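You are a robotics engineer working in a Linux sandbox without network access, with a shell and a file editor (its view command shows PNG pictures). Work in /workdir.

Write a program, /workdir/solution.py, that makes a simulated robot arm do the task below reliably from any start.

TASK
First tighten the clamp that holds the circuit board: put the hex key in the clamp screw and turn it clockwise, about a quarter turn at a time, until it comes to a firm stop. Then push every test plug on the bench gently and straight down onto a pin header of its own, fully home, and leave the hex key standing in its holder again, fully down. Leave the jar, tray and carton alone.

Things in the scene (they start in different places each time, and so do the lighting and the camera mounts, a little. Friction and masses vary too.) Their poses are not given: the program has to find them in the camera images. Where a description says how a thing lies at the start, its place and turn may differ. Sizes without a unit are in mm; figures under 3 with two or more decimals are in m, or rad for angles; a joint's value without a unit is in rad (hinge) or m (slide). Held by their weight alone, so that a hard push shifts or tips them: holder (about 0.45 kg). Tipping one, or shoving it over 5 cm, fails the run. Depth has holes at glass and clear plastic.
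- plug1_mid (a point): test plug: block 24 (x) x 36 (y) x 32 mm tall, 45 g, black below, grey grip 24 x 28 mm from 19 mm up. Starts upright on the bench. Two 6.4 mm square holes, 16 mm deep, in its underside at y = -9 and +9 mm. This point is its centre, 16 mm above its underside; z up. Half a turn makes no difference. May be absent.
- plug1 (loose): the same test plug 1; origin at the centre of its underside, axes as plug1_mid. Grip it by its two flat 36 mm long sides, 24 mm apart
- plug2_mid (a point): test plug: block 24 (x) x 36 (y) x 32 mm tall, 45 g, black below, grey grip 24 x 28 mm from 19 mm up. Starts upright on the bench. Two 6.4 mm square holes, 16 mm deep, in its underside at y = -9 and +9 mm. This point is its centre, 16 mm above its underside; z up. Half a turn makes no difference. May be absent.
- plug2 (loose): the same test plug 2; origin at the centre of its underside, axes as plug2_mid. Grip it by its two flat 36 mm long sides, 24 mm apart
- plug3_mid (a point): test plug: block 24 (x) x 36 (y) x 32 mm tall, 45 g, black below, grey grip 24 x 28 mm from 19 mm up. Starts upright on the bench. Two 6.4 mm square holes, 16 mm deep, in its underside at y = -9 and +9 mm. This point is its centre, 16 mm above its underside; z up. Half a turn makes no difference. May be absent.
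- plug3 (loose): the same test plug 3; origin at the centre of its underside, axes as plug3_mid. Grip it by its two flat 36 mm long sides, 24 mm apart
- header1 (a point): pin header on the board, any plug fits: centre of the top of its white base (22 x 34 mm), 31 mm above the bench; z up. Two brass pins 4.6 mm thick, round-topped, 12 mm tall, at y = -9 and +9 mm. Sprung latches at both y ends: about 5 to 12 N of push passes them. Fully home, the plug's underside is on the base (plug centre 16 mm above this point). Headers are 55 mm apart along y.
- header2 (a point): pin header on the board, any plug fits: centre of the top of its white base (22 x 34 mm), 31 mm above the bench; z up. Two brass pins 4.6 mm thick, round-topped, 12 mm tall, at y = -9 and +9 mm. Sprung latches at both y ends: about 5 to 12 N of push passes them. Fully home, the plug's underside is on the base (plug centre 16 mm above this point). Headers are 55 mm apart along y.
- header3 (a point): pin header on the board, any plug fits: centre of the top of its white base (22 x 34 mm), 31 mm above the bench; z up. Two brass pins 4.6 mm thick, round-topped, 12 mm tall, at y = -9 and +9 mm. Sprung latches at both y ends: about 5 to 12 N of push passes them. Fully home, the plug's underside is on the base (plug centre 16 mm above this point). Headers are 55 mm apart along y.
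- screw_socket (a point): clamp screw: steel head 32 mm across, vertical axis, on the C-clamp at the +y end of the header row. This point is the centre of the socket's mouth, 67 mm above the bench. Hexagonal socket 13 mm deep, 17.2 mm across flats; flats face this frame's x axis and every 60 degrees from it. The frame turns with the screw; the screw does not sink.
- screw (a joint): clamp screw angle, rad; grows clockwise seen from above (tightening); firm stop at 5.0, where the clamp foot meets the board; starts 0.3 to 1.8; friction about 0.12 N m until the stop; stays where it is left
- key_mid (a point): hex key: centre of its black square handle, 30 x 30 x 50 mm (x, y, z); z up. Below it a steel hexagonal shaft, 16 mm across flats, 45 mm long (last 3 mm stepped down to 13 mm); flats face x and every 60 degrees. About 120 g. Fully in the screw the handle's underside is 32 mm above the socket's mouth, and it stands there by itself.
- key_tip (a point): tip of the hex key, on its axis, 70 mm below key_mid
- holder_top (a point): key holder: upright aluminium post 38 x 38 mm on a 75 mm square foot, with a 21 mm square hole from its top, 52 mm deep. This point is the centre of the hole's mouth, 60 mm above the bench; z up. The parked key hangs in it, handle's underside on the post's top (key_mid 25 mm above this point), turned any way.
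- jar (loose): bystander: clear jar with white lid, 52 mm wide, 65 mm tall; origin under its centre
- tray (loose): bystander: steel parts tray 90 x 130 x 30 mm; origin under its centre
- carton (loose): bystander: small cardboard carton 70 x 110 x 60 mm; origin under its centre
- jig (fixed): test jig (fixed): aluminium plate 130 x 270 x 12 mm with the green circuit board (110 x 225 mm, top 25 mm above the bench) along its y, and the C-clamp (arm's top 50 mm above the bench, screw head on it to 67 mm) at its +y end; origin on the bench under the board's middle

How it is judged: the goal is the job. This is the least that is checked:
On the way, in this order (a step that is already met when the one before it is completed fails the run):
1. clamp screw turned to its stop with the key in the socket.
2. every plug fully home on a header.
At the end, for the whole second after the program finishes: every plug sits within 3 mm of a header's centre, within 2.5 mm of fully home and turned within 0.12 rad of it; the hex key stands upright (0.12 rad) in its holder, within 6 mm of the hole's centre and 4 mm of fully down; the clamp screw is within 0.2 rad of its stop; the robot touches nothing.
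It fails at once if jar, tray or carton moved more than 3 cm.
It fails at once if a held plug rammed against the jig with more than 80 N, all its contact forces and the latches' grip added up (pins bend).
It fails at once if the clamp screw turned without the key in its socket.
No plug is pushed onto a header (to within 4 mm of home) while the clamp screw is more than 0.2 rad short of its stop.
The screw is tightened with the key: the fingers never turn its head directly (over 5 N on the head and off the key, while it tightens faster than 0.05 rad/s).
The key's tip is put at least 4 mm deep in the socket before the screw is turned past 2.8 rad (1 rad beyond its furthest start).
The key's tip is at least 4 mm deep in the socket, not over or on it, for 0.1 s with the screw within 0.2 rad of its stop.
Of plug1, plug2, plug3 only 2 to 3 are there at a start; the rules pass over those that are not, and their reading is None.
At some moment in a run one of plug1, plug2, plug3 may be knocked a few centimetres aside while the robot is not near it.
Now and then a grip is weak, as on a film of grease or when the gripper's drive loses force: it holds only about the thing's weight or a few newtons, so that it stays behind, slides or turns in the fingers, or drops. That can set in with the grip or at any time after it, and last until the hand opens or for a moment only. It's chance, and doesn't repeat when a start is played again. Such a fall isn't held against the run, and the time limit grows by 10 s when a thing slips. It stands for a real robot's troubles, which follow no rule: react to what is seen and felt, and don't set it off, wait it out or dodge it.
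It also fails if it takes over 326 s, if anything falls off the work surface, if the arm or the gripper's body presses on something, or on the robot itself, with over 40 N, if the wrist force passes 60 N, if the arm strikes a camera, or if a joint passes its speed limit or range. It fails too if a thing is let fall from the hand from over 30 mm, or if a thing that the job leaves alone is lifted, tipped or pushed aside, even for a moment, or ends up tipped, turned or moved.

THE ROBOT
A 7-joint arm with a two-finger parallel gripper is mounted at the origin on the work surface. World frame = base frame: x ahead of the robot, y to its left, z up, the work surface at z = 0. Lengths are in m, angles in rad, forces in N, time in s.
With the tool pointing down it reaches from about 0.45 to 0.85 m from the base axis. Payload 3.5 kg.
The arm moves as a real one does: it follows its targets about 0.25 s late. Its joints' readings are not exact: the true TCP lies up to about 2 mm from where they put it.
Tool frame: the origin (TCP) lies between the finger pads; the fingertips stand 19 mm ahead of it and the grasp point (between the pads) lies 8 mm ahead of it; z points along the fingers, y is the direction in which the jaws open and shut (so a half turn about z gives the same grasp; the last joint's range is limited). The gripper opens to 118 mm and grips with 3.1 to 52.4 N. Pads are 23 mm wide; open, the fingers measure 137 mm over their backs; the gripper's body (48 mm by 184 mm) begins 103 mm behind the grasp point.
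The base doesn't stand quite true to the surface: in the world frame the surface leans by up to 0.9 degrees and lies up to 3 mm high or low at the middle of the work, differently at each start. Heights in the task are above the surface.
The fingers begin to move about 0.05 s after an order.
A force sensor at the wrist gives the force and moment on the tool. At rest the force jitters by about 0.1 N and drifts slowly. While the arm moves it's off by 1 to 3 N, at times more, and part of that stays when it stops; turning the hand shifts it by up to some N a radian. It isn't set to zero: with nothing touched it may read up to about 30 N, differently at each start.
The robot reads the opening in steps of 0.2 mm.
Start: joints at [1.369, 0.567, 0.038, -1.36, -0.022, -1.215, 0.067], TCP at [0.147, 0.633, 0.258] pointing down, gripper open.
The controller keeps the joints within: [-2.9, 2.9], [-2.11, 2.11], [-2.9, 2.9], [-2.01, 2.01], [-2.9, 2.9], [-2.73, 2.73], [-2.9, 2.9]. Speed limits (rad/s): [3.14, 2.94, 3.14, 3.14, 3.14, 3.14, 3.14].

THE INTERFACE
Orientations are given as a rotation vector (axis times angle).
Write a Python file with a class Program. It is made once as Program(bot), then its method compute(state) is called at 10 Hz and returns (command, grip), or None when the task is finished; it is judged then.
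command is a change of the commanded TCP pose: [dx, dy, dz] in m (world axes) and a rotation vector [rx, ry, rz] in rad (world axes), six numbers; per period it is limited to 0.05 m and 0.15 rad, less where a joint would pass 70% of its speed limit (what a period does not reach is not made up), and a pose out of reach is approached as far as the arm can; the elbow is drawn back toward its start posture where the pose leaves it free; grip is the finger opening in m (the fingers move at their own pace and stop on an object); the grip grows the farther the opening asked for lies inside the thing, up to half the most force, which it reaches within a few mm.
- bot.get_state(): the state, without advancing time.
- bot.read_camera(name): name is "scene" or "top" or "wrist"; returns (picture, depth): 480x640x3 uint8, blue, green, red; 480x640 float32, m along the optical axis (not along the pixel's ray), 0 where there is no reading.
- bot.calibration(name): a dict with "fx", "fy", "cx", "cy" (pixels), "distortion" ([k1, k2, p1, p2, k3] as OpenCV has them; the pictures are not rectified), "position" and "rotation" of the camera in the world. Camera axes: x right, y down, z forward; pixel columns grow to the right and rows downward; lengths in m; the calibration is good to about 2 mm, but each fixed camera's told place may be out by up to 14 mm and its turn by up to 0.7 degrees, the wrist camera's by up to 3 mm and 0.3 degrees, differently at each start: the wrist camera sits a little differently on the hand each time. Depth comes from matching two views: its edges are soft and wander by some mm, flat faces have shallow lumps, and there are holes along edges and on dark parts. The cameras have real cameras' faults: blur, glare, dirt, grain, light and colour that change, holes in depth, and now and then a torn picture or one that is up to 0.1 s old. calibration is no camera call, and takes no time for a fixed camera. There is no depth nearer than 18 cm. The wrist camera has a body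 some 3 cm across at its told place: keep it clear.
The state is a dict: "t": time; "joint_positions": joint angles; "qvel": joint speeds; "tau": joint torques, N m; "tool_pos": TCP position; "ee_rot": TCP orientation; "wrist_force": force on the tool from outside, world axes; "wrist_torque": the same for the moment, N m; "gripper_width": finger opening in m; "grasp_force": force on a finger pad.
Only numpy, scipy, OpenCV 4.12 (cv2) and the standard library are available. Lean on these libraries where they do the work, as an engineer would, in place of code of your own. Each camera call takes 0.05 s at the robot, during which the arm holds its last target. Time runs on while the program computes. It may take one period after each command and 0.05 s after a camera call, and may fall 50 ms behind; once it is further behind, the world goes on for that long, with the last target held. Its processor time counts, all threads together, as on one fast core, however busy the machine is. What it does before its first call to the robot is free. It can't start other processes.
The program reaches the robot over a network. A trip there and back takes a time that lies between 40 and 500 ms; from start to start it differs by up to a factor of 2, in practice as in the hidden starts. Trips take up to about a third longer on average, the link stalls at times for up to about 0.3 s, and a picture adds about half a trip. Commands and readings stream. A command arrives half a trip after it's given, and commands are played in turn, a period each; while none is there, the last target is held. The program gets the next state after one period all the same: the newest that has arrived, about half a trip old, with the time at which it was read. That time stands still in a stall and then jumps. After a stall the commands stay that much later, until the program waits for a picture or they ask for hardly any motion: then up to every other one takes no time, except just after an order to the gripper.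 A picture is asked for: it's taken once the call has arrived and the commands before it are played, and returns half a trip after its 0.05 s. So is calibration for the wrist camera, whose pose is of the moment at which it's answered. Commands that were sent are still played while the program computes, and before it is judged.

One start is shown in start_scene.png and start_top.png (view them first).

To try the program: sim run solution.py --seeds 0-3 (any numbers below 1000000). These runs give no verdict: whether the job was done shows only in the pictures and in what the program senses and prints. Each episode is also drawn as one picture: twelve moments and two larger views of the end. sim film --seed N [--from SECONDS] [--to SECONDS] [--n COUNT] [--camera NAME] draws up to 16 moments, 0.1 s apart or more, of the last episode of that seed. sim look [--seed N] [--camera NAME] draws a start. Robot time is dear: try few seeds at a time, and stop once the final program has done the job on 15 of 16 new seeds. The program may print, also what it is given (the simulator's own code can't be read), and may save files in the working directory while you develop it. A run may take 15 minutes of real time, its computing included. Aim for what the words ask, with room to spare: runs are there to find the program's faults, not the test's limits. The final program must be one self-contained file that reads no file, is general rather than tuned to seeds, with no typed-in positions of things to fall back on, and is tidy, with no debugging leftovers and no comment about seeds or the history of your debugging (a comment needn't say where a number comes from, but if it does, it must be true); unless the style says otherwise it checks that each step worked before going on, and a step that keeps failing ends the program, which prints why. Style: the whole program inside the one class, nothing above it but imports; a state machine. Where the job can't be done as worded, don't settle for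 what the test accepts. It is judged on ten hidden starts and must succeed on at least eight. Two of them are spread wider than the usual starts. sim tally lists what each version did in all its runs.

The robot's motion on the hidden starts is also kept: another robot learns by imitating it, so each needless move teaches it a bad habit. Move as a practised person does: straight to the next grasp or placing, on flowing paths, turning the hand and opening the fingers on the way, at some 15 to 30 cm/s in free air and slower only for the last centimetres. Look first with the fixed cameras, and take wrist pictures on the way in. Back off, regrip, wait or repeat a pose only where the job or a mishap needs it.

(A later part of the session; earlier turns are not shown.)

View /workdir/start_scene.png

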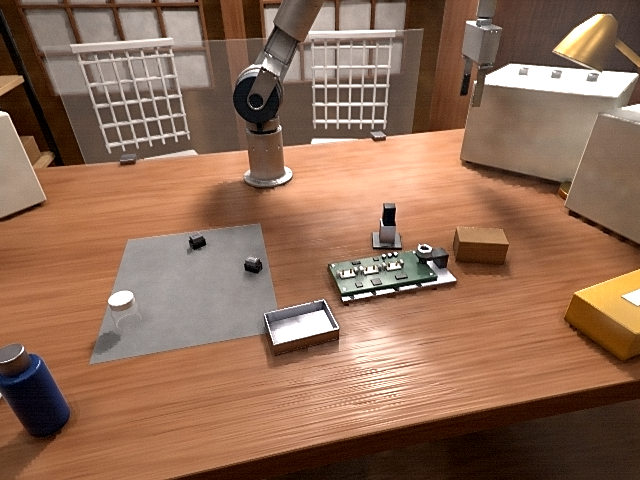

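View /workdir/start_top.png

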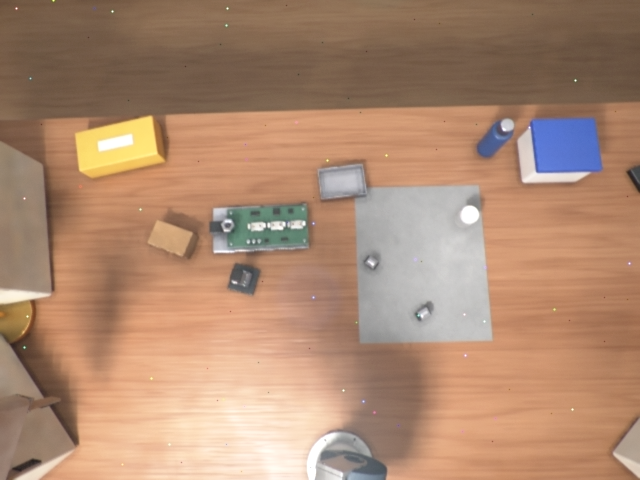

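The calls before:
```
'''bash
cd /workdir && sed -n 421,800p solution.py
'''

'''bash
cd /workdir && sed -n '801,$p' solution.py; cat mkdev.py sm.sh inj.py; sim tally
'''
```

```text
        yield from self.press(thing.origin[2] - 25, 3)
        yield from self.release()
        spot = thing.origin[:2] + thing.attitude.apply([0, 0, held.kind.middle])[:2]
        if held.kind is self.KEY:
            self.key = spot
            return self.fetch_key
        self.plug = spot
        return self.fetch_plug

    # ------------------------------------------------------------------ grasping

    def look_for(self, kind, guess, z, yaw):
        """Takes a wrist picture just short of the guess, and more around it if need be."""
        for back, side, rise in ((22, 0, 0), (22, 0, 20), (90, 0, 60), (20, 90, 60), (20, -90, 60)):
            xy = guess - self.rotated([back, side], yaw)
            yield from self.travel(self.over(xy, z + rise, yaw))
            view = yield from self.look()
            thing = self.find_loose(view, kind, guess, 90 + 2 * rise)
            if thing and np.linalg.norm(thing.middle[:2] - view.position[:2]) < 170:
                return view, thing
            if thing:
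                guess = thing.middle[:2]
        return view, thing

    def grasps(self, thing, floor, yaw):
        """The ways to grip a thing, best first: as usual, so as to right it, or just to move it."""
        kind, up = thing.kind, thing.attitude.apply([0, 0, 1])
        tilt = np.arccos(np.clip(up[2], -1, 1))
        found = []
        for quarter in range(4):
            attitude = thing.attitude * Rotation.from_euler("z", quarter * self.QUARTER)
            closing = attitude.apply([0, -1, 0])
            if abs(closing[2]) > 0.72:
                continue
            width = kind.boxes[0][1 - quarter % 2]
            turned = SimpleNamespace(kind=kind, origin=thing.origin, attitude=attitude if kind is self.KEY or quarter % 2 == 0 else thing.attitude)
            if tilt < 0.2:
                pose = self.over(thing.origin[:2] + up[:2] * kind.grip, thing.origin[2] + kind.grip, self.nearest(self.heading(attitude.apply([1, 0, 0])), 2 * np.pi, yaw))
                pose[:2] += self.attitude(pose).apply([0, 0, -8])[:2]
                usual = width == kind.boxes[0][1]
                found.append(SimpleNamespace(pose=pose, thing=turned, width=width, usual=usual, rights=usual, rank=(0 if usual else 20) + abs(pose[3] - yaw)))
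                continue
            down = np.array([0, 0, -1.0]) + closing * closing[2]
            down /= np.linalg.norm(down)
            swing = np.arctan2(np.cross(down, -up) @ closing, down @ -up)
            leans = {swing} if abs(swing) < 0.6 else {np.sign(swing) * min(abs(swing) / 2, np.pi / 4), 0.0}
            if abs(swing) > 2.6:
                leans.add(-np.sign(swing) * np.pi / 4)
            for lean in leans:
                approach = Rotation.from_rotvec(closing * lean).apply(down)
                axes = Rotation.from_matrix(np.column_stack([np.cross(closing, approach), closing, approach]))
                if kind is self.KEY and abs(lean) > 0.3 and axes.inv().apply(up)[0] > 0:
                    continue
                middle = thing.origin + up * kind.middle
                support = max(floor, (thing.origin + thing.attitude.apply(self.corners(kind)))[:, 2].min())
                tips = max(8.0, (support + 3 + 11.5 * abs(np.sin(lean)) + (width / 2 + 17) * abs(closing[2]) - middle[2]) / -approach[2] + 19)
                pose = self.pose_from(middle - approach * min(tips, 22), axes)
                rights = lean != 0
                found.append(SimpleNamespace(pose=pose, thing=turned, width=width, usual=False, rights=rights, rank=(0 if rights else 10) + 8 * abs(closing[2]) + width / 12 + abs(pose[3] - yaw) / 3))
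        return sorted(found, key=lambda grasp: grasp.rank)

    def finger_room(self, grasp, view):
        """The widest useful opening with which the fingers pass the neighbours."""
        thing = grasp.thing
        points = view.points[view.beyond_fingers & (view.height > 5)]
        local = self.attitude(grasp.pose).inv().apply(points - grasp.pose[:3])
        beside = (np.abs(local[:, 0]) < 13) & (local[:, 2] < 21) & (local[:, 2] > -80) & (np.abs(local[:, 1]) > grasp.width / 2 + 3.5)
        gaps = np.sort(np.abs(local[beside, 1]))
        room = 2 * (gaps[20] - 11) if len(gaps) > 20 else np.inf
        return min(room, grasp.width + thing.kind.opening - thing.kind.boxes[0][1])

    def pick(self, thing, view, yaw):
        """Grips a thing that has just been seen. Returns whether the grip is sound."""
        for grasp in self.grasps(thing, thing.origin[2] - thing.height, yaw):
            self.opening = self.finger_room(grasp, view)
            if self.opening > grasp.width + 3 and self.is_feasible(grasp.pose, not grasp.usual):
                break
        else:
            raise self.GaveUp(f"the {thing.kind.name} lies where the hand cannot grip it")
        print('grasp', thing.kind.name, grasp.pose, grasp.usual, grasp.rights, self.opening, thing.tilt, thing.height)
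        approach = np.r_[self.attitude(grasp.pose).apply([0, 0, 1]), 0, 0, 0]
        if grasp.usual:
            clear = thing.kind.boxes[0][3] - thing.kind.grip + 30 if thing.kind is self.KEY else 36
            yield from self.glide([grasp.pose - clear * approach, grasp.pose - 8 * approach, grasp.pose], [200, 130, 45])
        else:
            yield from self.travel(grasp.pose - 60 * approach)
            yield from self.resync()
            yield from self.glide([grasp.pose], 50)
        yield from self.settle(3)
        sound = yield from self.close(grasp.thing, grasp.width)
        if sound:
            self.held.usual = grasp.usual
        return sound

    def close(self, thing, width, slack=3):
        """Shuts the fingers and notes how the thing sits in them; opens them again if the grip is unsound.

        The hand eases up meanwhile, so as not to press the thing onto what it stands on.
        """
        wide, self.opening = self.opening, 8
        sound = False
        for tick in range(18):
            yield self.command(self.pose + [0, 0, 0.7 * (1 <= tick <= 3), 0, 0, 0])
            gap = self.state["gripper_width"] * 1000
            sound = self.state["grasp_force"] > 15 and width - 9 < gap < width + slack
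            if sound:
                break
        if not sound:
            print('unsound', gap, self.state["grasp_force"])
            self.opening = wide
            yield from self.hold(4)
            return False
        position, axes = self.tool()
        turn = axes.inv() * thing.attitude
        across = turn.inv().apply([0, 1, 0])
        face = np.eye(3)[np.argmax(np.abs(across))] * np.sign(across[np.argmax(np.abs(across))])
        squared = turn * Rotation.align_vectors([across], [face])[0]
        middle = axes.inv().apply(thing.origin + thing.attitude.apply([0, 0, thing.kind.middle]) - position) * [1, 0, 1]
        self.held = SimpleNamespace(kind=thing.kind, turn=squared, offset=middle - squared.apply([0, 0, thing.kind.middle]), width=gap, usual=True, slid=0.0)
        self.held.slant = np.arccos(np.clip(-squared.apply([0, 0, 1])[2], -1, 1))
        return True

    def release(self):
        """Takes the load off and opens the fingers."""
        self.opening = self.held.width + self.held.kind.opening - self.held.kind.boxes[0][1]
        self.held = None
        eased = self.pose.copy()
        eased[2] = max(eased[2], self.tool()[0][2] + 1)
        yield self.command(eased)
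        yield from self.hold(2)

    def lower_end(self, pose=None):
        """Where the held thing's origin is now, or would be at a hand pose."""
        position, axes = self.tool() if pose is None else (pose[:3], self.attitude(pose))
        return position + axes.apply(self.held.offset)

    def hand_at(self, origin, attitude):
        axes = attitude * self.held.turn.inv()
        return self.pose_from(origin - axes.apply(self.held.offset), axes)

    def hand_for(self, xy, z, yaw):
        """The hand pose that holds the thing upright with its lower end at a place."""
        return self.hand_at(np.r_[xy, z], Rotation.from_euler("z", yaw))

    def best_yaw(self, xy, z):
        """The yaw, nearest to the present one, at which a slanting hand can hold the thing upright."""
        for yaw in sorted(self.heading(xy) + np.arange(-1.8, 1.81, 0.3), key=lambda yaw: abs(yaw - self.pose[3])):
            if all(self.is_feasible(self.hand_for(xy - back * self.unit(yaw), z + rise, yaw)) for back, rise in ((0, 0), (20, 70))):
                return yaw
        raise self.GaveUp("the hand cannot reach the holder with the key held aslant")

    def is_feasible(self, pose, crowded=True):
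        """Whether the arm reaches a pose, and the hand's body, camera and wrist stay clear of the terrain."""
        axes = self.attitude(pose)
        wrist = pose[:3] - axes.apply([0, 0, self.WRIST_BACK])
        if abs(pose[3] - self.heading(wrist)) > 2.5:
            return False
        if not crowded:
            return True
        hand = [(x, y, z) for x in (-26, 26) for y in (-95, 0, 95) for z in (-95, -150)]
        hand += [(90, -10, -155), (0, 0, -55)] + [(x, y, z) for x, y in 60 * self.unit(np.arange(4) * self.QUARTER).T for z in (-220, -320)]
        points = pose[:3] + axes.apply(hand)
        reach = np.hypot(*wrist[:2])
        return self.NEAREST_REACH - 5 < reach < 850 and np.all(points[:, 2] - self.holder.floor > self.terrain_height(points[:, :2], 25) + 8)

    # ------------------------------------------------------------------ motion

    def tool(self):
        back = self.bench.inv()
        return back.apply(self.state["tool_pos"] * 1000), back * Rotation.from_rotvec(self.state["ee_rot"])

    def hand_yaw(self):
        return self.nearest(self.heading(self.tool()[1].apply([1, 0, 0])), 2 * np.pi, self.pose[3])

    @staticmethod
    def attitude(pose):
        return Rotation.from_rotvec([pose[4], pose[5], 0]) * Rotation.from_euler("xz", [np.pi, pose[3]])

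    def pose_from(self, position, axes):
        lean = Rotation.align_vectors([axes.apply([0, 0, 1])], [[0, 0, -1]])[0]
        yaw = self.heading((lean.inv() * axes).apply([1, 0, 0]))
        return np.r_[position, self.nearest(yaw, 2 * np.pi, self.heading(position)), lean.as_rotvec()[:2]]

    def over(self, xy, z, yaw):
        """A pose pointing down; close to the base the hand leans so that the wrist stays in reach."""
        lean = max(0, self.NEAREST_REACH - np.hypot(*xy)) / self.WRIST_BACK
        return np.r_[xy, z, yaw, lean * self.unit(self.heading(xy) + self.QUARTER)]

    def command(self, pose):
        """The step to a new target pose, trimmed by the steady offset between target and arm.

        Raises Slipped once the fingers have closed on nothing.
        """
        if self.held and self.state["gripper_width"] * 1000 < self.held.width - 9:
            raise self.Slipped
        self.still = self.still + 1 if np.allclose(pose[[0, 1, 3]], self.pose[[0, 1, 3]]) else 0
        behind = self.lag()[0] * [1, 1, 0]
        if self.still > 7 and np.linalg.norm(behind) < 0.8:
            self.trims.append(behind + self.trim)
            self.trim = np.median(self.trims, axis=0) if len(self.trims) > 4 else self.trim
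        self.pose = np.array(pose, float)
        position, axes = self.bench.apply(self.pose[:3] - self.trim), self.bench * self.attitude(self.pose)
        step = np.r_[(position - self.sent[0]) / 1000, (axes * self.sent[1].inv()).as_rotvec()]
        self.sent = position, axes
        return step

    def hold(self, periods):
        for _ in range(periods):
            yield self.command(self.pose)

    def glide(self, poses, speeds=270):
        """One flowing move through the poses, on arcs about the base, with its corners rounded."""
        path = np.array([self.pose, *poses])
        moves = np.diff(path, axis=0)
        times = np.max([np.linalg.norm(moves[:, :3], axis=1) / speeds, np.abs(moves[:, 3]) / 1.2, np.linalg.norm(moves[:, 4:], axis=1) / 0.6], axis=0)
        clock = np.r_[0, np.cumsum(times + 1e-6)]
        path[:, 0], path[:, 1] = np.hypot(path[:, 0], path[:, 1]), np.arctan2(path[:, 1], path[:, 0])
        ticks = np.arange(-0.1, clock[-1] + 0.3, 0.1)
        samples = np.column_stack([np.convolve(np.interp(ticks, clock, axis), np.ones(3) / 3, "valid") for axis in path.T])
        for sample in samples:
            yield self.command(np.r_[sample[0] * self.unit(sample[1]), sample[2:]])

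    def travel(self, goal, below=19.0):
        """Draws straight out of whatever is near, then goes to the goal over the things between.

        below: how far the fingertips or the held thing reach under the TCP.
        """
        start = self.pose.copy()
        length = np.linalg.norm(goal[:2] - start[:2])
        shares = np.linspace(0, 1, 21)
        radii, azimuths = (np.interp(shares, (0, 1), (measure(start[:2]), measure(goal[:2]))) for measure in (np.linalg.norm, self.heading))
        route = np.outer(1 - shares, start) + np.outer(shares, goal)
        route[:, :2] = (radii * self.unit(azimuths)).T
        floor = self.holder.floor if self.holder else 0
        needed = floor + self.terrain_height(route[:, :2], 35, obstacles=True) + below + 14
        path, speeds = [], []
        lift = needed[0] + 6 - start[2]
        if lift > 6 and length > 2:
            way = np.array([0, 0, 1.0]) if self.held else self.attitude(start).apply([0, 0, -1])
            path, speeds = [start + np.r_[way * lift / way[2], 0, 0, 0]], [100 if self.held and self.held.kind is self.KEY else 170]
        heights = np.r_[path[0][2] if path else start[2], needed[1:-1], goal[2]]
        if length > 45:
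            outline = np.r_[np.c_[shares, heights], [[1, -1e4], [0, -1e4]]].astype(np.float32)
            bends = [i for i in sorted(cv2.convexHull(outline, returnPoints=False).ravel()) if 0 < i < 20]
            path += [np.r_[route[i, :2], heights[i], route[i, 3:]] for i in bends]
        path.append(goal)
        yield from self.glide(path, speeds + [270] * (len(path) - len(speeds)))

    def carry(self, xy, height, yaw):
        """Travels until the held thing is upright with its lower end at a height above the bench."""
        floor = (self.screw or self.holder).floor
        yield from self.travel(self.hand_for(xy, floor + height, yaw), np.linalg.norm(self.held.offset))

    def lag(self):
        position, axes = self.tool()
        return position - self.pose[:3], (axes * self.attitude(self.pose).inv()).magnitude()

    def settle(self, within=3.0):
        """Waits until the arm has caught up with its target. Returns whether it has."""
        for _ in range(18):
            behind, angle = self.lag()
            if np.linalg.norm(behind) < within and angle < within / 100:
                return True
            yield self.command(self.pose)
        return False

    def resync(self):
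        """Settles in free air, making up any part of a move that the controller has cut short."""
        if not (yield from self.settle(4)):
            goal = self.pose.copy()
            self.pose = self.pose_from(*self.tool())
            self.sent = self.state["tool_pos"] * 1000, Rotation.from_rotvec(self.state["ee_rot"])
            print('resync', goal - self.pose)
            yield from self.glide([goal], 100)
            yield from self.settle(4)

    def line_up(self, within):
        """Waits for the sideways error that joint friction leaves after a change of direction to die away."""
        for _ in range(20):
            behind, angle = self.lag()
            if np.linalg.norm(behind[:2]) < within and abs(behind[2]) < 3 and angle < 0.02:
                return
            yield self.command(self.pose)

    def press(self, goal, limit, lead=2.0):
        """Lowers the held thing's lower end to a height, or until it meets a force. Returns that force.

        The target never runs more than `lead` ahead of the arm, which bounds the force
        whatever the delay; while the arm is held up the lead grows slowly.
        """
        goal += self.pose[2] - self.lower_end(self.pose)[2]
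        rest = min(self.state["wrist_force"][2], self.idle_force + 3)
        heights, extra, force = [], 0.0, 0.0
        for _ in range(200):
            heights.append(self.tool()[0][2])
            force = self.state["wrist_force"][2] - rest
            stalled = len(heights) > 5 and heights[-4] - heights[-1] < 0.3
            if force > limit or heights[-1] < goal + 0.7 or extra > 3:
                break
            extra = extra + 0.15 if stalled else max(0, extra - 0.3)
            pose = self.pose.copy()
            pose[2] = min(pose[2], max(goal - extra, pose[2] - 0.7, heights[-1] - lead - extra))
            yield self.command(pose)
        return force

    def contact_side(self):
        """Where, from its axis, the held thing has just touched down: from the change in force and moment."""
        wrenches = np.array(self.wrenches)
        free = wrenches[wrenches[:, 2] < wrenches[:, 2].min() + 1.2][-7:]
        fx, fy, fz, mx, my, _ = wrenches[-3:].mean(axis=0) - np.median(free, axis=0)
        lever = self.SENSOR_BACK + self.held.offset[2]
        return np.array([-lever * fx - 1000 * my, 1000 * mx - lever * fy]) / max(fz, 3)

    # ------------------------------------------------------------------ geometry

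    @staticmethod
    def unit(angle):
        return np.array([np.cos(angle), np.sin(angle)])

    @staticmethod
    def heading(vector):
        return np.arctan2(vector[1], vector[0])

    @staticmethod
    def nearest(angle, period, wanted):
        return angle + period * np.round((wanted - angle) / period)

    def rotated(self, points, angle):
        return np.asarray(points) @ np.array([self.unit(angle), self.unit(angle + self.QUARTER)])

    @staticmethod
    def box(length, width):
        return np.array([[1, 1], [-1, 1], [-1, -1], [1, -1]]) * [length / 2, width / 2]

    def hexagon(self, across_flats):
        return self.unit((np.arange(6) + 0.5) * self.SIXTH).T * across_flats / np.sqrt(3)

    def corners(self, kind):
        return np.array([(x, y, z) for length, width, *ends in kind.boxes for x, y in self.box(length, width) for z in ends])

    @staticmethod
    def surface_distance(kind, points):
        """Signed distance of points from a stack of boxes with rounded edges."""
        distances = []
        for length, width, bottom, top in kind.boxes:
            beyond = np.abs(points - [0, 0, (bottom + top) / 2]) - [length / 2, width / 2, (top - bottom) / 2] + kind.rounding
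            distances.append(np.linalg.norm(np.maximum(beyond, 0), axis=1) + np.minimum(beyond.max(axis=1), 0))
        return np.min(distances, axis=0) - kind.rounding

    # ------------------------------------------------------------------ what is known of the bench

    def on_jig(self, along):
        return self.jig.xy + along * self.unit(self.jig.yaw)

    def anchor_at_holder(self, view, key):
        """Levels the frame on the first close view and ties the top camera's findings to it."""
        shift = key.origin[:2] - self.key
        self.top_shift = shift
        self.jig.xy = self.jig.xy + shift
        self.plugs = [xy + shift for xy in self.plugs]
        foot = self.find_shape(view, self.FOOT_TOP, self.box(75, 75), key.origin[:2], 5, np.radians(np.arange(0, 90, 3)), cell=0.8, tolerance=3)
        print('foot', foot.score, foot.xy - key.origin[:2], shift)
        self.holder = foot
        return key

    def anchor_at_screw(self, screw):
        """Ties the jig to the screw, and works out how far the screw surely turns before its stop."""
        shift = screw.xy - self.on_jig(self.SCREW_ALONG)
        self.jig.xy = self.jig.xy + shift
        self.top_shift = self.top_shift + shift
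        self.plugs = [xy + shift for xy in self.plugs]
        if self.screw is None:
            least = self.LEAST_TURN - 0.1
            self.free_turn = least + (screw.yaw - self.stop_yaw() - least) % self.SIXTH
        self.screw = screw

    def stop_yaw(self):
        return self.jig.yaw - self.QUARTER - self.STOP_ANGLE

    def key_top(self):
```

```text
        """How high the key may stand at the place where it was last known."""
        return 150 if self.screw and np.linalg.norm(self.key - self.screw.xy) < 30 else 110

    def is_parked(self, key):
        return key.tilt < 0.1 and np.linalg.norm(key.origin[:2] - self.holder.xy) < 10 and abs(key.height - self.PARKED_TIP) < 3

    def header_under(self, plug):
        """The index of the header on whose pins a plug sits, if any."""
        square = abs(np.sin(self.heading(plug.attitude.apply([1, 0, 0])) - self.jig.yaw)) < 0.2
        for index, along in enumerate(self.HEADERS_ALONG):
            if plug.tilt < 0.15 and square and np.linalg.norm(plug.origin[:2] - self.on_jig(along)) < 4.5:
                return index
        return None

    def fixture_height(self, xy):
        """An upper bound on the height of the jig and the holder at places on the bench."""
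        along, across = self.rotated(xy - self.jig.xy, -self.jig.yaw).T
        height = np.zeros(len(xy))
        for start, end, half, top in ((-120, 167, 71, 15), (-119, 119, 61, 30), (-110, 60, 14, 46), (84, 167, 22, 70)):
            height[(along > start) & (along < end) & (np.abs(across) < half)] = top
        height[np.linalg.norm(xy - (self.holder.xy if self.holder else self.key), axis=1) < (30 if self.holder else 70)] = self.HOLDER_TOP + 4
        return height

    def map_terrain(self, top):
        """Keeps the heights of all that stays put, as the top camera sees them."""
        points = top.points[np.isfinite(top.height) & (top.height > 12) & (top.height < 220)]
        heights = points @ np.r_[-top.plane[:2], 1] - top.plane[2]
        keep = np.linalg.norm(points[:, :2] - self.key, axis=1) > 45
        for xy in self.plugs:
            keep &= np.linalg.norm(points[:, :2] - xy, axis=1) > 32
        self.terrain = cKDTree(points[keep, :2]), heights[keep]
        self.plug_count = min(len(self.plugs), 3)

    def terrain_height(self, places, margin, obstacles=False):
        """The height of the tallest thing within a margin of each place."""
        tree, heights = self.terrain
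        tallest = np.array([heights[near].max(initial=0) for near in tree.query_ball_point(places - self.top_shift, margin)])
        things = [(xy, 22, 32) for xy in self.plugs] + [(xy, 12, self.HEADER_TOP + 32) for xy in self.seated.values()]
        things.append((self.holder.xy if self.holder else self.key, 27, self.HOLDER_TOP))
        if not self.held or self.held.kind is not self.KEY:
            things.append((self.key, 21, self.key_top()))
        elif obstacles:
            things.append((self.key, 5, 40))
        for xy, radius, top in things:
            near = np.linalg.norm(places - xy, axis=1) < radius + margin
            tallest[near] = np.maximum(tallest[near], top)
        return tallest

    # ------------------------------------------------------------------ cameras

    def lens(self, name):
        """A camera's rectification and pose; the wrist camera's pose is kept in the tool frame."""
        if name not in self.lenses:
            told = self.bot.calibration(name)
            self.state = self.bot.get_state()
            matrix = np.array([[told["fx"], 0, told["cx"]], [0, told["fy"], told["cy"]], [0, 0, 1]])
            maps = cv2.initUndistortRectifyMap(matrix, np.asarray(told["distortion"]), None, matrix, (640, 480), cv2.CV_32FC1)
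            rays = np.dstack([*np.meshgrid(np.arange(640), np.arange(480)), np.ones((480, 640))]) @ np.linalg.inv(matrix).T
            position, attitude = np.asarray(told["position"]) * 1000, Rotation.from_rotvec(told["rotation"])
            if name == "wrist":
                back = Rotation.from_rotvec(self.state["ee_rot"]).inv()
                position, attitude = back.apply(position - self.state["tool_pos"] * 1000), back * attitude
            self.lenses[name] = SimpleNamespace(matrix=matrix, maps=maps, rays=rays.astype(np.float32), position=position, attitude=attitude)
        return self.lenses[name]

    def picture(self, name):
        self.lens(name)
        image, depth = self.bot.read_camera(name)
        self.state = self.bot.get_state()
        return self.develop(name, image, depth)

    def develop(self, name, image, depth):
        """Rectifies a picture and marks the pixels whose depth is not smeared by an edge."""
        lens = self.lens(name)
        view = SimpleNamespace(lens=lens, hand=self.tool())
        view.image = cv2.remap(image, *lens.maps, cv2.INTER_CUBIC).astype(np.float32)
        depth = cv2.remap(depth, *lens.maps, cv2.INTER_NEAREST) * 1000
        view.depth = np.where(depth > 0, depth, np.nan)
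        step = cv2.dilate(depth, None) - cv2.erode(np.where(depth > 0, depth, np.float32(1e4)), None)
        view.solid = (depth > 0) & (step < 6)
        view.beyond_fingers = view.solid & (depth > 205)
        self.place(view, *(view.hand if name == "wrist" else (np.zeros(3), self.bench.inv())))
        return view

    @staticmethod
    def place(view, origin, axes):
        """Gives a view its points in the bench frame, the bench's plane in it and heights above that."""
        view.position = origin + axes.apply(view.lens.position)
        view.axes = (axes * view.lens.attitude).as_matrix()
        view.points = view.lens.rays * view.depth[..., None] @ view.axes.T.astype(np.float32) + view.position.astype(np.float32)
        sample = view.points[::6, ::6].reshape(-1, 3).astype(float)
        sample = sample[(np.abs(sample[:, 2]) < 45) & (sample[:, 0] > 0) & (sample[:, 0] < 900) & (np.abs(sample[:, 1]) < 800)]
        terms = np.c_[sample[:, :2], np.ones(len(sample))]
        view.plane = np.array([0, 0, np.percentile(sample[:, 2], 25) if len(sample) else 0])
        for band in (10, 6, 4, 2.5):
            flat = np.abs(terms @ view.plane - sample[:, 2]) < band
            view.plane = np.linalg.lstsq(terms[flat], sample[flat, 2], rcond=None)[0]
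        view.height = view.points @ np.r_[-view.plane[:2], 1].astype(np.float32) - np.float32(view.plane[2])

    def level(self, view):
        """Turns the frame so that its z is normal to the bench as a wrist view shows it."""
        self.bench = self.bench * Rotation.from_rotvec([view.plane[1], -view.plane[0], 0])
        self.pose[:3] = self.bench.inv().apply(self.sent[0])
        view.hand = self.tool()
        self.place(view, *view.hand)

    def look(self, steady=False):
        """A wrist picture with the arm at rest; if steady, it is retaken while the hand still drifts."""
        yield from self.resync()
        for _ in range(3):
            if steady:
                yield from self.hold(1)
            view = self.picture("wrist")
            self.idle_force = self.state["wrist_force"][2]
            if self.holder is None:
                self.level(view)
            if not steady:
                break
            yield from self.hold(1)
            print('drift', self.tool()[0] - view.hand[0])
            if np.linalg.norm(self.tool()[0] - view.hand[0]) < 0.7:
                break
        return view

    @staticmethod
    def project(view, points):
        pixels = (points - view.position) @ view.axes @ view.lens.matrix.T
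        return pixels[..., :2] / pixels[..., 2:]

    def calibrate_mount(self):
        """Corrects the wrist camera's pose on the hand by the outline of the open fingers."""
        view = self.picture("wrist")
        lens = view.lens
        half = self.state["gripper_width"] * 500
        edges = []
        for side, pad, far in ((1, half, -11.0), (-1, half + 0.5, -10.4)):
            edges += [[(x, side * pad, 17.8), (x - 9, side * pad, 17.8)] for x in (9, 0)]
            edges += [[(far, side * pad, z), (far, side * pad, z - 12)] for z in (13, 1, -11, -23)]
            edges += [[(10.4, side * (half + 4), 19), (10.4, side * (half + 8), 19)]]
            edges += [[(10.4, side * (half + 8.8 + 0.02 * t), 19 - t) for t in (s, s + 12)] for s in (3, 15, 27, 39)]
        edges = np.array(edges)

        def outline(error):
            axes = (Rotation.from_rotvec(error[3:] / 1000) * lens.attitude).as_matrix()
            return self.project(SimpleNamespace(lens=lens, position=lens.position + error[:3], axes=axes), edges)

        steps = np.arange(-4, 4.1, 0.5)
        fit = self.fit_edges(view, outline, list(product(steps, steps, steps[::2], [0], [0], [0])), [2, 2, 2, 3, 3, 3])
        print('mount', fit.x, fit.share)
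        if fit.share > 0.7:
            lens.position = lens.position + fit.x[:3]
            lens.attitude = Rotation.from_rotvec(fit.x[3:] / 1000) * lens.attitude
        return fit.share > 0.7

    # ------------------------------------------------------------------ fitting to colour edges

    @staticmethod
    def edge_profiles(view, lines, reach):
        """Edge strength across each line, averaged along it, in quarter pixels out to the reach."""
        offsets = np.arange(-reach - 2, reach + 2.1, 0.25)
        along = lines[:, 1] - lines[:, 0]
        normals = np.c_[-along[:, 1], along[:, 0]] / np.linalg.norm(along, axis=1)[:, None]
        spots = lines[:, :1] + along[:, None] * np.linspace(0, 1, 12)[:, None]
        grid = (spots[:, :, None] + normals[:, None, None] * offsets[:, None]).reshape(-1, len(offsets), 2)
        strips = cv2.remap(view.image, grid.astype(np.float32), None, cv2.INTER_LINEAR, borderMode=cv2.BORDER_REPLICATE)
        profiles = strips.reshape(len(lines), 12, len(offsets), 3).mean(axis=1)
        slopes = np.linalg.norm(ndimage.gaussian_filter1d(profiles, 3, axis=1, order=1), axis=2)
        return normals, offsets[8:-8], slopes[:, 8:-8]

    def fit_edges(self, view, outline, starts, spread):
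        """Fits the parameters of outline(x), a set of lines in the picture, to the picture's edges.

        The best of the starts is refined; spread is how far each parameter is expected from their mean.
        """
        starts, spread = np.array(starts, float), np.array(spread, float)
        centre = starts.mean(axis=0)
        lines = outline(centre)
        normals, offsets, slopes = self.edge_profiles(view, lines, 16)
        rates = np.array([((outline(centre + step) - lines).mean(axis=1) * normals).sum(axis=1) for step in np.diag(spread / 10)])
        shifts = np.searchsorted(offsets, (starts - centre) / spread * 10 @ rates).clip(0, len(offsets) - 1)
        best = starts[np.sqrt(slopes)[np.arange(len(lines)), shifts].sum(axis=1).argmax()]
        for reach in (2.5, 1.5):
            lines = outline(best)
            normals, offsets, slopes = self.edge_profiles(view, lines, reach)
            found = lines.mean(axis=1) + normals * offsets[slopes.argmax(axis=1), None]
            peaks = slopes.max(axis=1) + 1e-6
            weights = np.sqrt(np.minimum(peaks / np.median(peaks), 1.5)) / 0.4

            def misses(x):
                return ((outline(x).mean(axis=1) - found) * normals).sum(axis=1)

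            best = least_squares(lambda x: np.r_[misses(x) * weights, (x - centre) / spread], best, loss="soft_l1", x_scale=spread, max_nfev=8).x
        strength = np.sqrt(self.edge_profiles(view, outline(best), 0.25)[2].max(axis=1)).mean()
        return SimpleNamespace(x=best, share=np.mean(np.abs(misses(best)) < 0.7), strength=strength)

    @staticmethod
    def sides(ring, z, spans=((0.15, 0.5), (0.5, 0.85))):
        """Pieces of the sides of a level polygon, as 3D lines."""
        ring = np.c_[ring, np.full(len(ring), z)]
        return np.array([[a + (b - a) * share for share in span] for a, b in zip(ring, np.roll(ring, -1, axis=0)) for span in spans])

    def refine_shape(self, view, shape, edges, reach=1.0, turn=0.04):
        """Sharpens the place and yaw of a fixed part by those of its edges that nothing hides.

        Glare makes a bright face look larger, so the outline may also grow evenly.
        """
        def placed(x):
            along = edges[:, 1:, :2] - edges[:, :1, :2]
            outward = self.rotated(along / np.linalg.norm(along, axis=2, keepdims=True), -self.QUARTER)
            return np.dstack([self.rotated(edges[..., :2] + x[3] * outward, x[2]) + x[:2], edges[..., 2] + shape.floor])

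        start = np.r_[shape.xy, shape.yaw, 0]
        pixels = np.round(self.project(view, placed(start))).astype(int)
        inside = np.all((pixels > 5) & (pixels < [634, 474]), axis=(1, 2))
        tallest = cv2.dilate(np.nan_to_num(view.height), np.ones((7, 7)))
        blind = cv2.blur(np.isnan(view.height).astype(np.float32), (11, 11))
        column, row = np.moveaxis(pixels.clip(0, [639, 479]), -1, 0)
        edges = edges[inside & np.all((tallest[row, column] < edges[..., 2] + 18) & (blind[row, column] < 0.85), axis=1)]
        if len(edges) < 5:
            return shape
        steps = np.linspace(-reach, reach, 9)
        starts = start + list(product(steps, steps, np.linspace(-turn, turn, 9), (-0.3, 0, 0.3)))
        fit = self.fit_edges(view, lambda x: self.project(view, placed(x)), starts, [0.7 * reach, 0.7 * reach, turn, 0.3])
        print('refine', len(edges), fit.x - start, fit.share)
        if fit.share > 0.6:
            shape.xy, shape.yaw = fit.x[:2], fit.x[2]
        return shape

    # ------------------------------------------------------------------ finding fixed parts

    def height_map(self, view, level, centre, reach, cell):
        """The heights seen along the rays through a grid that lies at a level above the bench."""
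        reach = np.broadcast_to(reach, 2)
        xs, ys = (centre[i] + cell * np.arange(-int(reach[i] / cell), int(reach[i] / cell) + 1) for i in (0, 1))
        x, y = np.meshgrid(xs, ys)
        pixels = self.project(view, np.dstack([x, y, level + view.plane[0] * x + view.plane[1] * y + view.plane[2]]))
        return xs, ys, cv2.remap(view.height, pixels.astype(np.float32), None, cv2.INTER_NEAREST, borderValue=np.nan)

    def find_shape(self, view, level, outline, guess, reach, yaws, cell=0.6, tolerance=3.5, hollow=None):
        """Matches the outline of a level top face to the depth picture."""
        rim = max(3.0, 3 * cell)
        half = int((np.linalg.norm(outline, axis=1).max() + rim) / cell) + 1
        xs, ys, height = self.height_map(view, level, guess, np.add(reach, half * cell), cell)
        evidence = np.select([height < level - tolerance, height < level + tolerance], [-1, 1], -0.3).astype(np.float32)
        best = SimpleNamespace(score=-np.inf)
        for yaw in yaws:
            face = np.zeros((2 * half + 1,) * 2, np.uint8)
            rings = [np.round((self.rotated(ring, yaw) / cell + half) * 16).astype(np.int32) for ring in (outline, hollow) if ring is not None]
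            cv2.fillPoly(face, rings, 1, shift=4)
            around = (cv2.distanceTransform(1 - face, cv2.DIST_L2, 3) <= rim / cell) & (face == 0)
            template = (face / face.sum() - around / around.sum()).astype(np.float32) / 2
            _, score, _, (i, j) = cv2.minMaxLoc(cv2.matchTemplate(evidence, template, cv2.TM_CCORR))
            if score > best.score:
                best = SimpleNamespace(score=score, xy=np.array([xs[i + half], ys[j + half]]), yaw=yaw)
< truncated lines 255-291 >
...er.xy - guess)
        if header.score < 0.45:
            return None
        long_sides = self.sides(base, self.HEADER_TOP, ((0.05, 0.35), (0.35, 0.65), (0.65, 0.95))).reshape(4, 3, 2, 3)[::2]
        ends = self.sides(base, self.HEADER_TOP, ((0.04, 0.15), (0.85, 0.96))).reshape(4, 2, 2, 3)[1::2]
        header = self.refine_shape(view, header, np.r_[long_sides.reshape(-1, 2, 3), ends.reshape(-1, 2, 3)])
        header.index = index
        self.jig.yaw = self.nearest(self.heading(self.screw.xy - header.xy), 2 * np.pi, self.jig.yaw)
        self.jig.xy = header.xy - self.HEADERS_ALONG[index] * self.unit(self.jig.yaw)
        return header

    # ------------------------------------------------------------------ finding loose things

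    def find_plugs(self, top):
        """Rough places of the plug-sized things on the bench, from the top camera."""
        cell = 2.5
        xs, ys, height = self.height_map(top, 32, (520, 0), (340, 620), cell)
        places = np.dstack(np.meshgrid(xs, ys)) + self.top_shift
        local = np.abs(self.rotated(places - self.on_jig(22), -self.jig.yaw))
        raised = (height > 17) & ((local[..., 0] > 140) | (local[..., 1] > 62))
        raised |= np.isnan(height) & ndimage.binary_fill_holes(raised)
        labels, _ = ndimage.label(ndimage.binary_opening(raised, cv2.getStructuringElement(cv2.MORPH_ELLIPSE, (5, 5))))
        plugs = []
        for index, window in enumerate(ndimage.find_objects(labels), 1):
            blob = labels[window] == index
            xy = places[window][blob].mean(axis=0)
            if 300 < blob.sum() * cell ** 2 < 2200 and 26 < np.percentile(np.nan_to_num(height[window][blob]), 85) < 44 and np.hypot(*xy) < 850:
                plugs.append(xy)
        return plugs

    def find_loose(self, view, kind, guess, reach):
        """The pose of the key or of the plug nearest to a guess, however it stands or lies."""
        cell, half = 1.5, reach + kind.span
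        points, heights = view.points[view.beyond_fingers].astype(float), view.height[view.beyond_fingers]
        keep = (heights > 11) & (np.abs(points[:, :2] - guess).max(axis=1) < half)
        points, heights = points[keep], heights[keep]
        keep = heights > self.fixture_height(points[:, :2])
        points, heights = points[keep], heights[keep]
        cells = tuple(((points[:, :2] - guess + half) / cell).astype(int).T)
        covered = np.zeros((int(2 * half / cell) + 1,) * 2, bool)
        covered[cells] = True
        covered = ndimage.binary_fill_holes(ndimage.binary_closing(covered, np.ones((3, 3))))
        thickness = ndimage.distance_transform_edt(covered) * cell
        blobs = ndimage.label(covered, np.ones((3, 3)))[0]
        cores, count = ndimage.label(thickness > kind.thick)
        seeds = []
        for index in range(1, count + 1):
            core = cores == index
            xy = (np.argwhere(core).mean(axis=0) + 0.5) * cell + guess - half
            taken = reach > 20 and any(np.linalg.norm(xy - other) < 12 for other in self.seated.values())
            if thickness[core].max() < 22 and np.linalg.norm(xy - guess) < reach and not taken:
                seeds.append((np.linalg.norm(xy - guess), xy, blobs[core][0]))
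        for _, xy, blob in sorted(seeds, key=lambda seed: seed[0])[:3]:
            own = points[(blobs[cells] == blob) & (np.linalg.norm(points[:, :2] - xy, axis=1) < kind.span)]
            thing = self.fit_loose(kind, own[::len(own) // 500 + 1], xy)
            thing.height = thing.origin[2] - view.plane @ np.r_[thing.origin[:2], 1]
            lowest = thing.height + thing.attitude.apply(self.corners(kind))[:, 2].min()
            print('loose', kind.name, len(own), thing.share, thing.cost, thing.tilt, thing.height, thing.origin[:2] - guess)
            if thing.share > 0.8 and lowest > -5:
                return thing
        return None

    def fit_loose(self, kind, points, xy):
        """Fits a thing to its points: upright if that fits well, else starting from each way it can rest."""
        top = np.percentile(points[:, 2], 85)
        face = points[points[:, 2] > top - 4, :2]
        yaw = np.radians(cv2.minAreaRect(face.astype(np.float32))[2])
        corners = self.corners(kind)

        def fit(attitude, middle, tilts):
            origin = np.r_[middle - attitude.apply([0, 0, kind.middle])[:2], top - attitude.apply(corners)[:, 2].max()]
            return self.fit_solid(kind, points, origin, attitude, tilts)

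        yaws = [Rotation.from_euler("z", yaw + quarter * self.QUARTER) for quarter in range(4)]
        best = min((fit(turn, face.mean(axis=0), False) for turn in yaws[:2]), key=lambda thing: thing.cost)
        if best.share > 0.95:
            return best
        rests = [Rotation.from_euler("xy", angles) for angles in ((0, 0), (self.QUARTER, 0), (0, self.QUARTER), (np.pi, 0))]
        other = min((fit(turn * rest, xy, True) for turn, rest in product(yaws, rests)), key=lambda thing: thing.cost)
        return other if other.cost < 0.7 * best.cost and other.tilt > 0.06 else best

    def fit_solid(self, kind, points, origin, attitude, tilts):
        """Moves a stack of boxes from a starting pose onto the points."""
        pivot = origin + attitude.apply([0, 0, kind.middle])

        def posed(x):
            turn = Rotation.from_rotvec(np.r_[x[4:] if tilts else (0, 0), x[3]] / 20) * attitude
            return pivot + x[:3] - turn.apply([0, 0, kind.middle]), turn

        def misses(x):
            origin, turn = posed(x)
            return self.surface_distance(kind, (points - origin) @ turn.as_matrix())

        fit = least_squares(misses, np.zeros(6 if tilts else 4), loss="soft_l1", f_scale=0.7, max_nfev=15, ftol=1e-3)
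        origin, turn = posed(fit.x)
        up = turn.apply([0, 0, 1])
        return SimpleNamespace(kind=kind, origin=origin, attitude=turn, middle=origin + up * kind.middle, tilt=np.arccos(np.clip(up[2], -1, 1)),
                               cost=fit.cost / len(points), share=np.mean(np.abs(fit.fun) < 1.5))

    # ------------------------------------------------------------------ measuring the held thing

    def held_frame(self, view):
        position, axes = view.hand
        return position + axes.apply(self.held.offset), axes * self.held.turn

    def measure_held(self, view):
        """Corrects the held thing's pose in the hand by its face toward the camera. Returns whether it was seen."""
        held, kind = self.held, self.held.kind
        length, width, bottom, _ = kind.boxes[0]
        origin, attitude = self.held_frame(view)
        window = np.s_[180:340, 290:400]
        points = view.points[window][np.isfinite(view.depth[window]) & (view.height[window] > 47)]
        corner = np.array([length / 2, 0, bottom])
        local = attitude.inv().apply(points - origin) - corner
        local = local[np.all((local > [-4.5, 4 - width / 2, -26]) & (local < [14, width / 2 - 4, 32]), axis=1)]
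        low = np.percentile(local[:, 2], 6) if len(local) else 0
        face = local[(local[:, 2] > low + kind.face[0]) & (local[:, 2] < low + kind.face[1])]
        if len(face) < 40:
            print('held not seen', len(local), len(face))
            return False
        level = face[:, 2].mean()
        terms = np.c_[np.ones(len(face)), face[:, 1], face[:, 2] - level]
        forward, skew, slope = least_squares(lambda c: terms @ c - face[:, 0], np.zeros(3), loss="soft_l1", f_scale=0.3).x
        turn = Rotation.from_euler("y", np.arctan(slope) if abs(slope) > 0.07 else 0.0)
        rim = np.array([(-0.03 * kind.rounding, y + dy, 0.75 * kind.rounding) for y in (-9, -3, 3) for dy in (0, 6)])
        rim[:, 0] += skew * rim[:, 1]

        def corner_after(slide):
            return corner + [forward - np.tan(turn.as_rotvec()[1]) * (level + slide), 0, -slide]

        def outline(x):
            return self.project(view, origin + attitude.apply(corner_after(x[0]) + turn.apply(rim))).reshape(-1, 2, 2)

        slide = self.fit_edges(view, outline, np.arange(-4, 4.1, 0.5)[:, None] - low, [4]).x[0]
        print('held', len(face), held.offset, np.array([forward, skew, slope, -low, slide]))
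        by_depth = -low + 1.2 + kind.rounding / 2
        slide = (slide + by_depth) / 2 if turn.magnitude() or abs(by_depth) > 3.2 and abs(slide) > 2.5 else 0.0
        held.offset = held.offset + held.turn.apply(corner_after(slide) - turn.apply(corner))
        held.turn = held.turn * turn
        held.slid += slide
        held.slant = np.arccos(np.clip(-held.turn.apply([0, 0, 1])[2], -1, 1))
        return True

    def measure_shaft(self, view):
        """Tells from the outline of the shaft's end where its flats face, and trims the tip's place in the hand.

        Returns the flats' angle in the key's frame and whether the picture left no doubt.
        """
        origin, attitude = self.held_frame(view)
        fits = []
        for flats in (0, self.SIXTH / 2):
            edges = self.sides(self.rotated(self.hexagon(16), flats), 3, ((0.05, 0.35), (0.35, 0.65), (0.65, 0.95)))
            edges = edges[edges[..., 0].min(axis=1) > 4.8]

            def outline(x):
                return self.project(view, origin + attitude.apply(edges.reshape(-1, 3) + [x[0], x[1], 0])).reshape(-1, 2, 2)

            starts = list(product(np.arange(-1.2, 1.21, 0.2), (-0.4, -0.2, 0, 0.2, 0.4)))
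            fits.append(self.fit_edges(view, outline, starts, [0.5, 0.3]))
        print('shaft', [(fit.x, fit.share, round(fit.strength, 2)) for fit in fits])
        better = int(fits[1].strength > fits[0].strength)
        sure = fits[better].strength > 1.15 * fits[1 - better].strength
        if sure and fits[better].share > 0.7:
            self.held.offset = self.held.offset + self.held.turn.apply([*fits[better].x, 0])
        return better * self.SIXTH / 2, sure

    def measure_askew(self, view):
        """With the hand aslant, fits the key and the holder's post as seen from the side."""
        points = view.points[view.solid].astype(float)
        origin, attitude = self.held_frame(view)
        local = attitude.inv().apply(points - origin)
        own = points[(self.surface_distance(self.KEY, local) < 7) & (np.abs(local[:, 1]) < 14)]
        if len(own) > 100:
            key = self.fit_solid(self.KEY, own[::len(own) // 600 + 1], origin, attitude, True)
            print('askew key', len(own), key.share, key.origin - origin, key.tilt)
            if key.share > 0.7:
                position, axes = view.hand
                self.held.offset, self.held.turn = axes.inv().apply(key.origin - position), axes.inv() * key.attitude
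        post = SimpleNamespace(boxes=[(38, 38, 0, self.HOLDER_TOP)], rounding=0.5, middle=self.HOLDER_TOP)
        origin, attitude = np.r_[self.holder.xy, self.holder.floor], Rotation.from_euler("z", self.holder.yaw)
        local = attitude.inv().apply(points - origin)
        own = points[(self.surface_distance(post, local) < 7) & (local[:, 2] > 25) & (np.abs(local[:, :2]).max(axis=1) > 13)]
        if len(own) > 100:
            fit = self.fit_solid(post, own[::len(own) // 600 + 1], origin, attitude, False)
            print('askew post', len(own), fit.share, fit.origin - origin)
            if fit.share > 0.7:
                self.holder.xy, self.holder.floor = fit.origin[:2], fit.origin[2]
import sys
tag=sys.argv[1]; extra=open(sys.argv[2]).read() if len(sys.argv)>2 else ''
s=open('solution.py').read().replace('class Program:','class Base:')
s+='''
import pickle,os,traceback,sys
np.set_printoptions(precision=2,suppress=True,linewidth=250,legacy='1.25')
class Logged(Base):
    def __init__(s,bot):
        s.name='';i=0
        while True:
            try: s.f=open(f'/workdir/d/TAG_{i}.pkl','xb');break
            except FileExistsError: i+=1
        print('LOG',s.f.name); s.top=''
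        super().__init__(bot)
    def put(s,*x): pickle.dump(x,s.f); s.f.flush()
    def develop(s,name,image,depth):
        v=super().develop(name,image,depth)
        s.put('V',dict(name=name,image=image,depth=depth,state=s.state,bench=s.bench,pos=v.lens.position,att=v.lens.attitude,where=s.where(),
            me={k:x for k,x in vars(s).items() if k not in ('f','bot','machine','lenses','terrain') and not callable(x)}))
        return v
    def where(s):
        f=sys._getframe(2);o=[]
        while f:
            n=f.f_code.co_name
            if hasattr(Base,n) and n not in ('compute','run','picture','develop'): o.append(n)
            f=f.f_back
        return '/'.join(o[::-1])
    def command(s,pose):
        s.name=s.where(); t=s.name.split('/')[0]
        if t!=s.top: s.top=t; print(f"== {s.state['t']:.1f} {t}")
        return super().command(pose)
    def compute(s,st):
        try: r=super().compute(st)
        except Exception:
            print(traceback.format_exc()); r=None
        if hasattr(s,'pose'): s.put('L',(s.state,s.pose.copy(),s.tool()[0],s.opening,s.name))
        return r
'''.replace('TAG',tag)
s+=extra or '\nclass Program(Logged): pass\n'
open('dev.py','w').write(s)
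grep -E "^seed.*(ran|stopped)|peaks|LOG|slipped|Done|Stopped|unsound|feel|felt|short of|resync|Error|Trace|not seen|set_down|askew|parked |plug [0-9-]+\.[0-9]+ [0-9-]+\.[0-9]+$" $1 | sed -E 's/([0-9]\.[0-9]{2})[0-9]+/\1/g; s/\(forces.*limit\)//' | cut -c1-170

class Program(Logged):
    """drops the key once and a plug once in transit; starts with the clamp taken as tight when SKIP"""
    drops={}
    def compute(s,st):
        r=super().compute(st)
        if r is None: return r
        h=s.held
        if getattr(s,'until',0)>st['t']: return r[0],0.04 if st['gripper_width']<0.037 and not getattr(s,'op',0) else 0.008 if setattr(s,'op',1) is None else 0
        if h and s.name.startswith('seat_') and 'travel' in s.name and h.kind.name not in s.drops:
            s.n=getattr(s,'n',0)+1
            if s.n==(12 if h.kind.name=='key' else 8): s.drops[h.kind.name]=1;s.n=0;s.until=st['t']+1.2;s.op=0;print('INJECT',st['t'])
        return r
version 1, probe0.py: 12 runs, on seeds 0-11; peak wrist force 0 N, highest fall 0 mm, largest shift of a thing to be left alone 0 mm
version 2, probe1.py: 1 runs, on seeds 1; peak wrist force 47 N, highest fall 0 mm, largest shift of a thing to be left alone 0 mm
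version 3, dev.py: 2 runs, on seeds 1-2; peak wrist force 62 N, highest fall 1 mm, largest shift of a thing to be left alone 0 mm
version 4, dev.py: 3 runs, on seeds 1-3; peak wrist force 50 N, highest fall 0 mm, largest shift of a thing to be left alone 0 mm
version 5, dev.py: 4 runs, on seeds 1-4; peak wrist force 31 N, highest fall 1 mm, largest shift of a thing to be left alone 0 mm
version 6, dev.py: 8 runs, on seeds 4-11; peak wrist force 39 N, highest fall 1 mm, largest shift of a thing to be left alone 0 mm
version 7, dev.py: 2 runs, on seeds 5-6; peak wrist force 30 N, highest fall 61 mm, largest shift of a thing to be left alone 0 mm
The program as it stands hasn't run.
```

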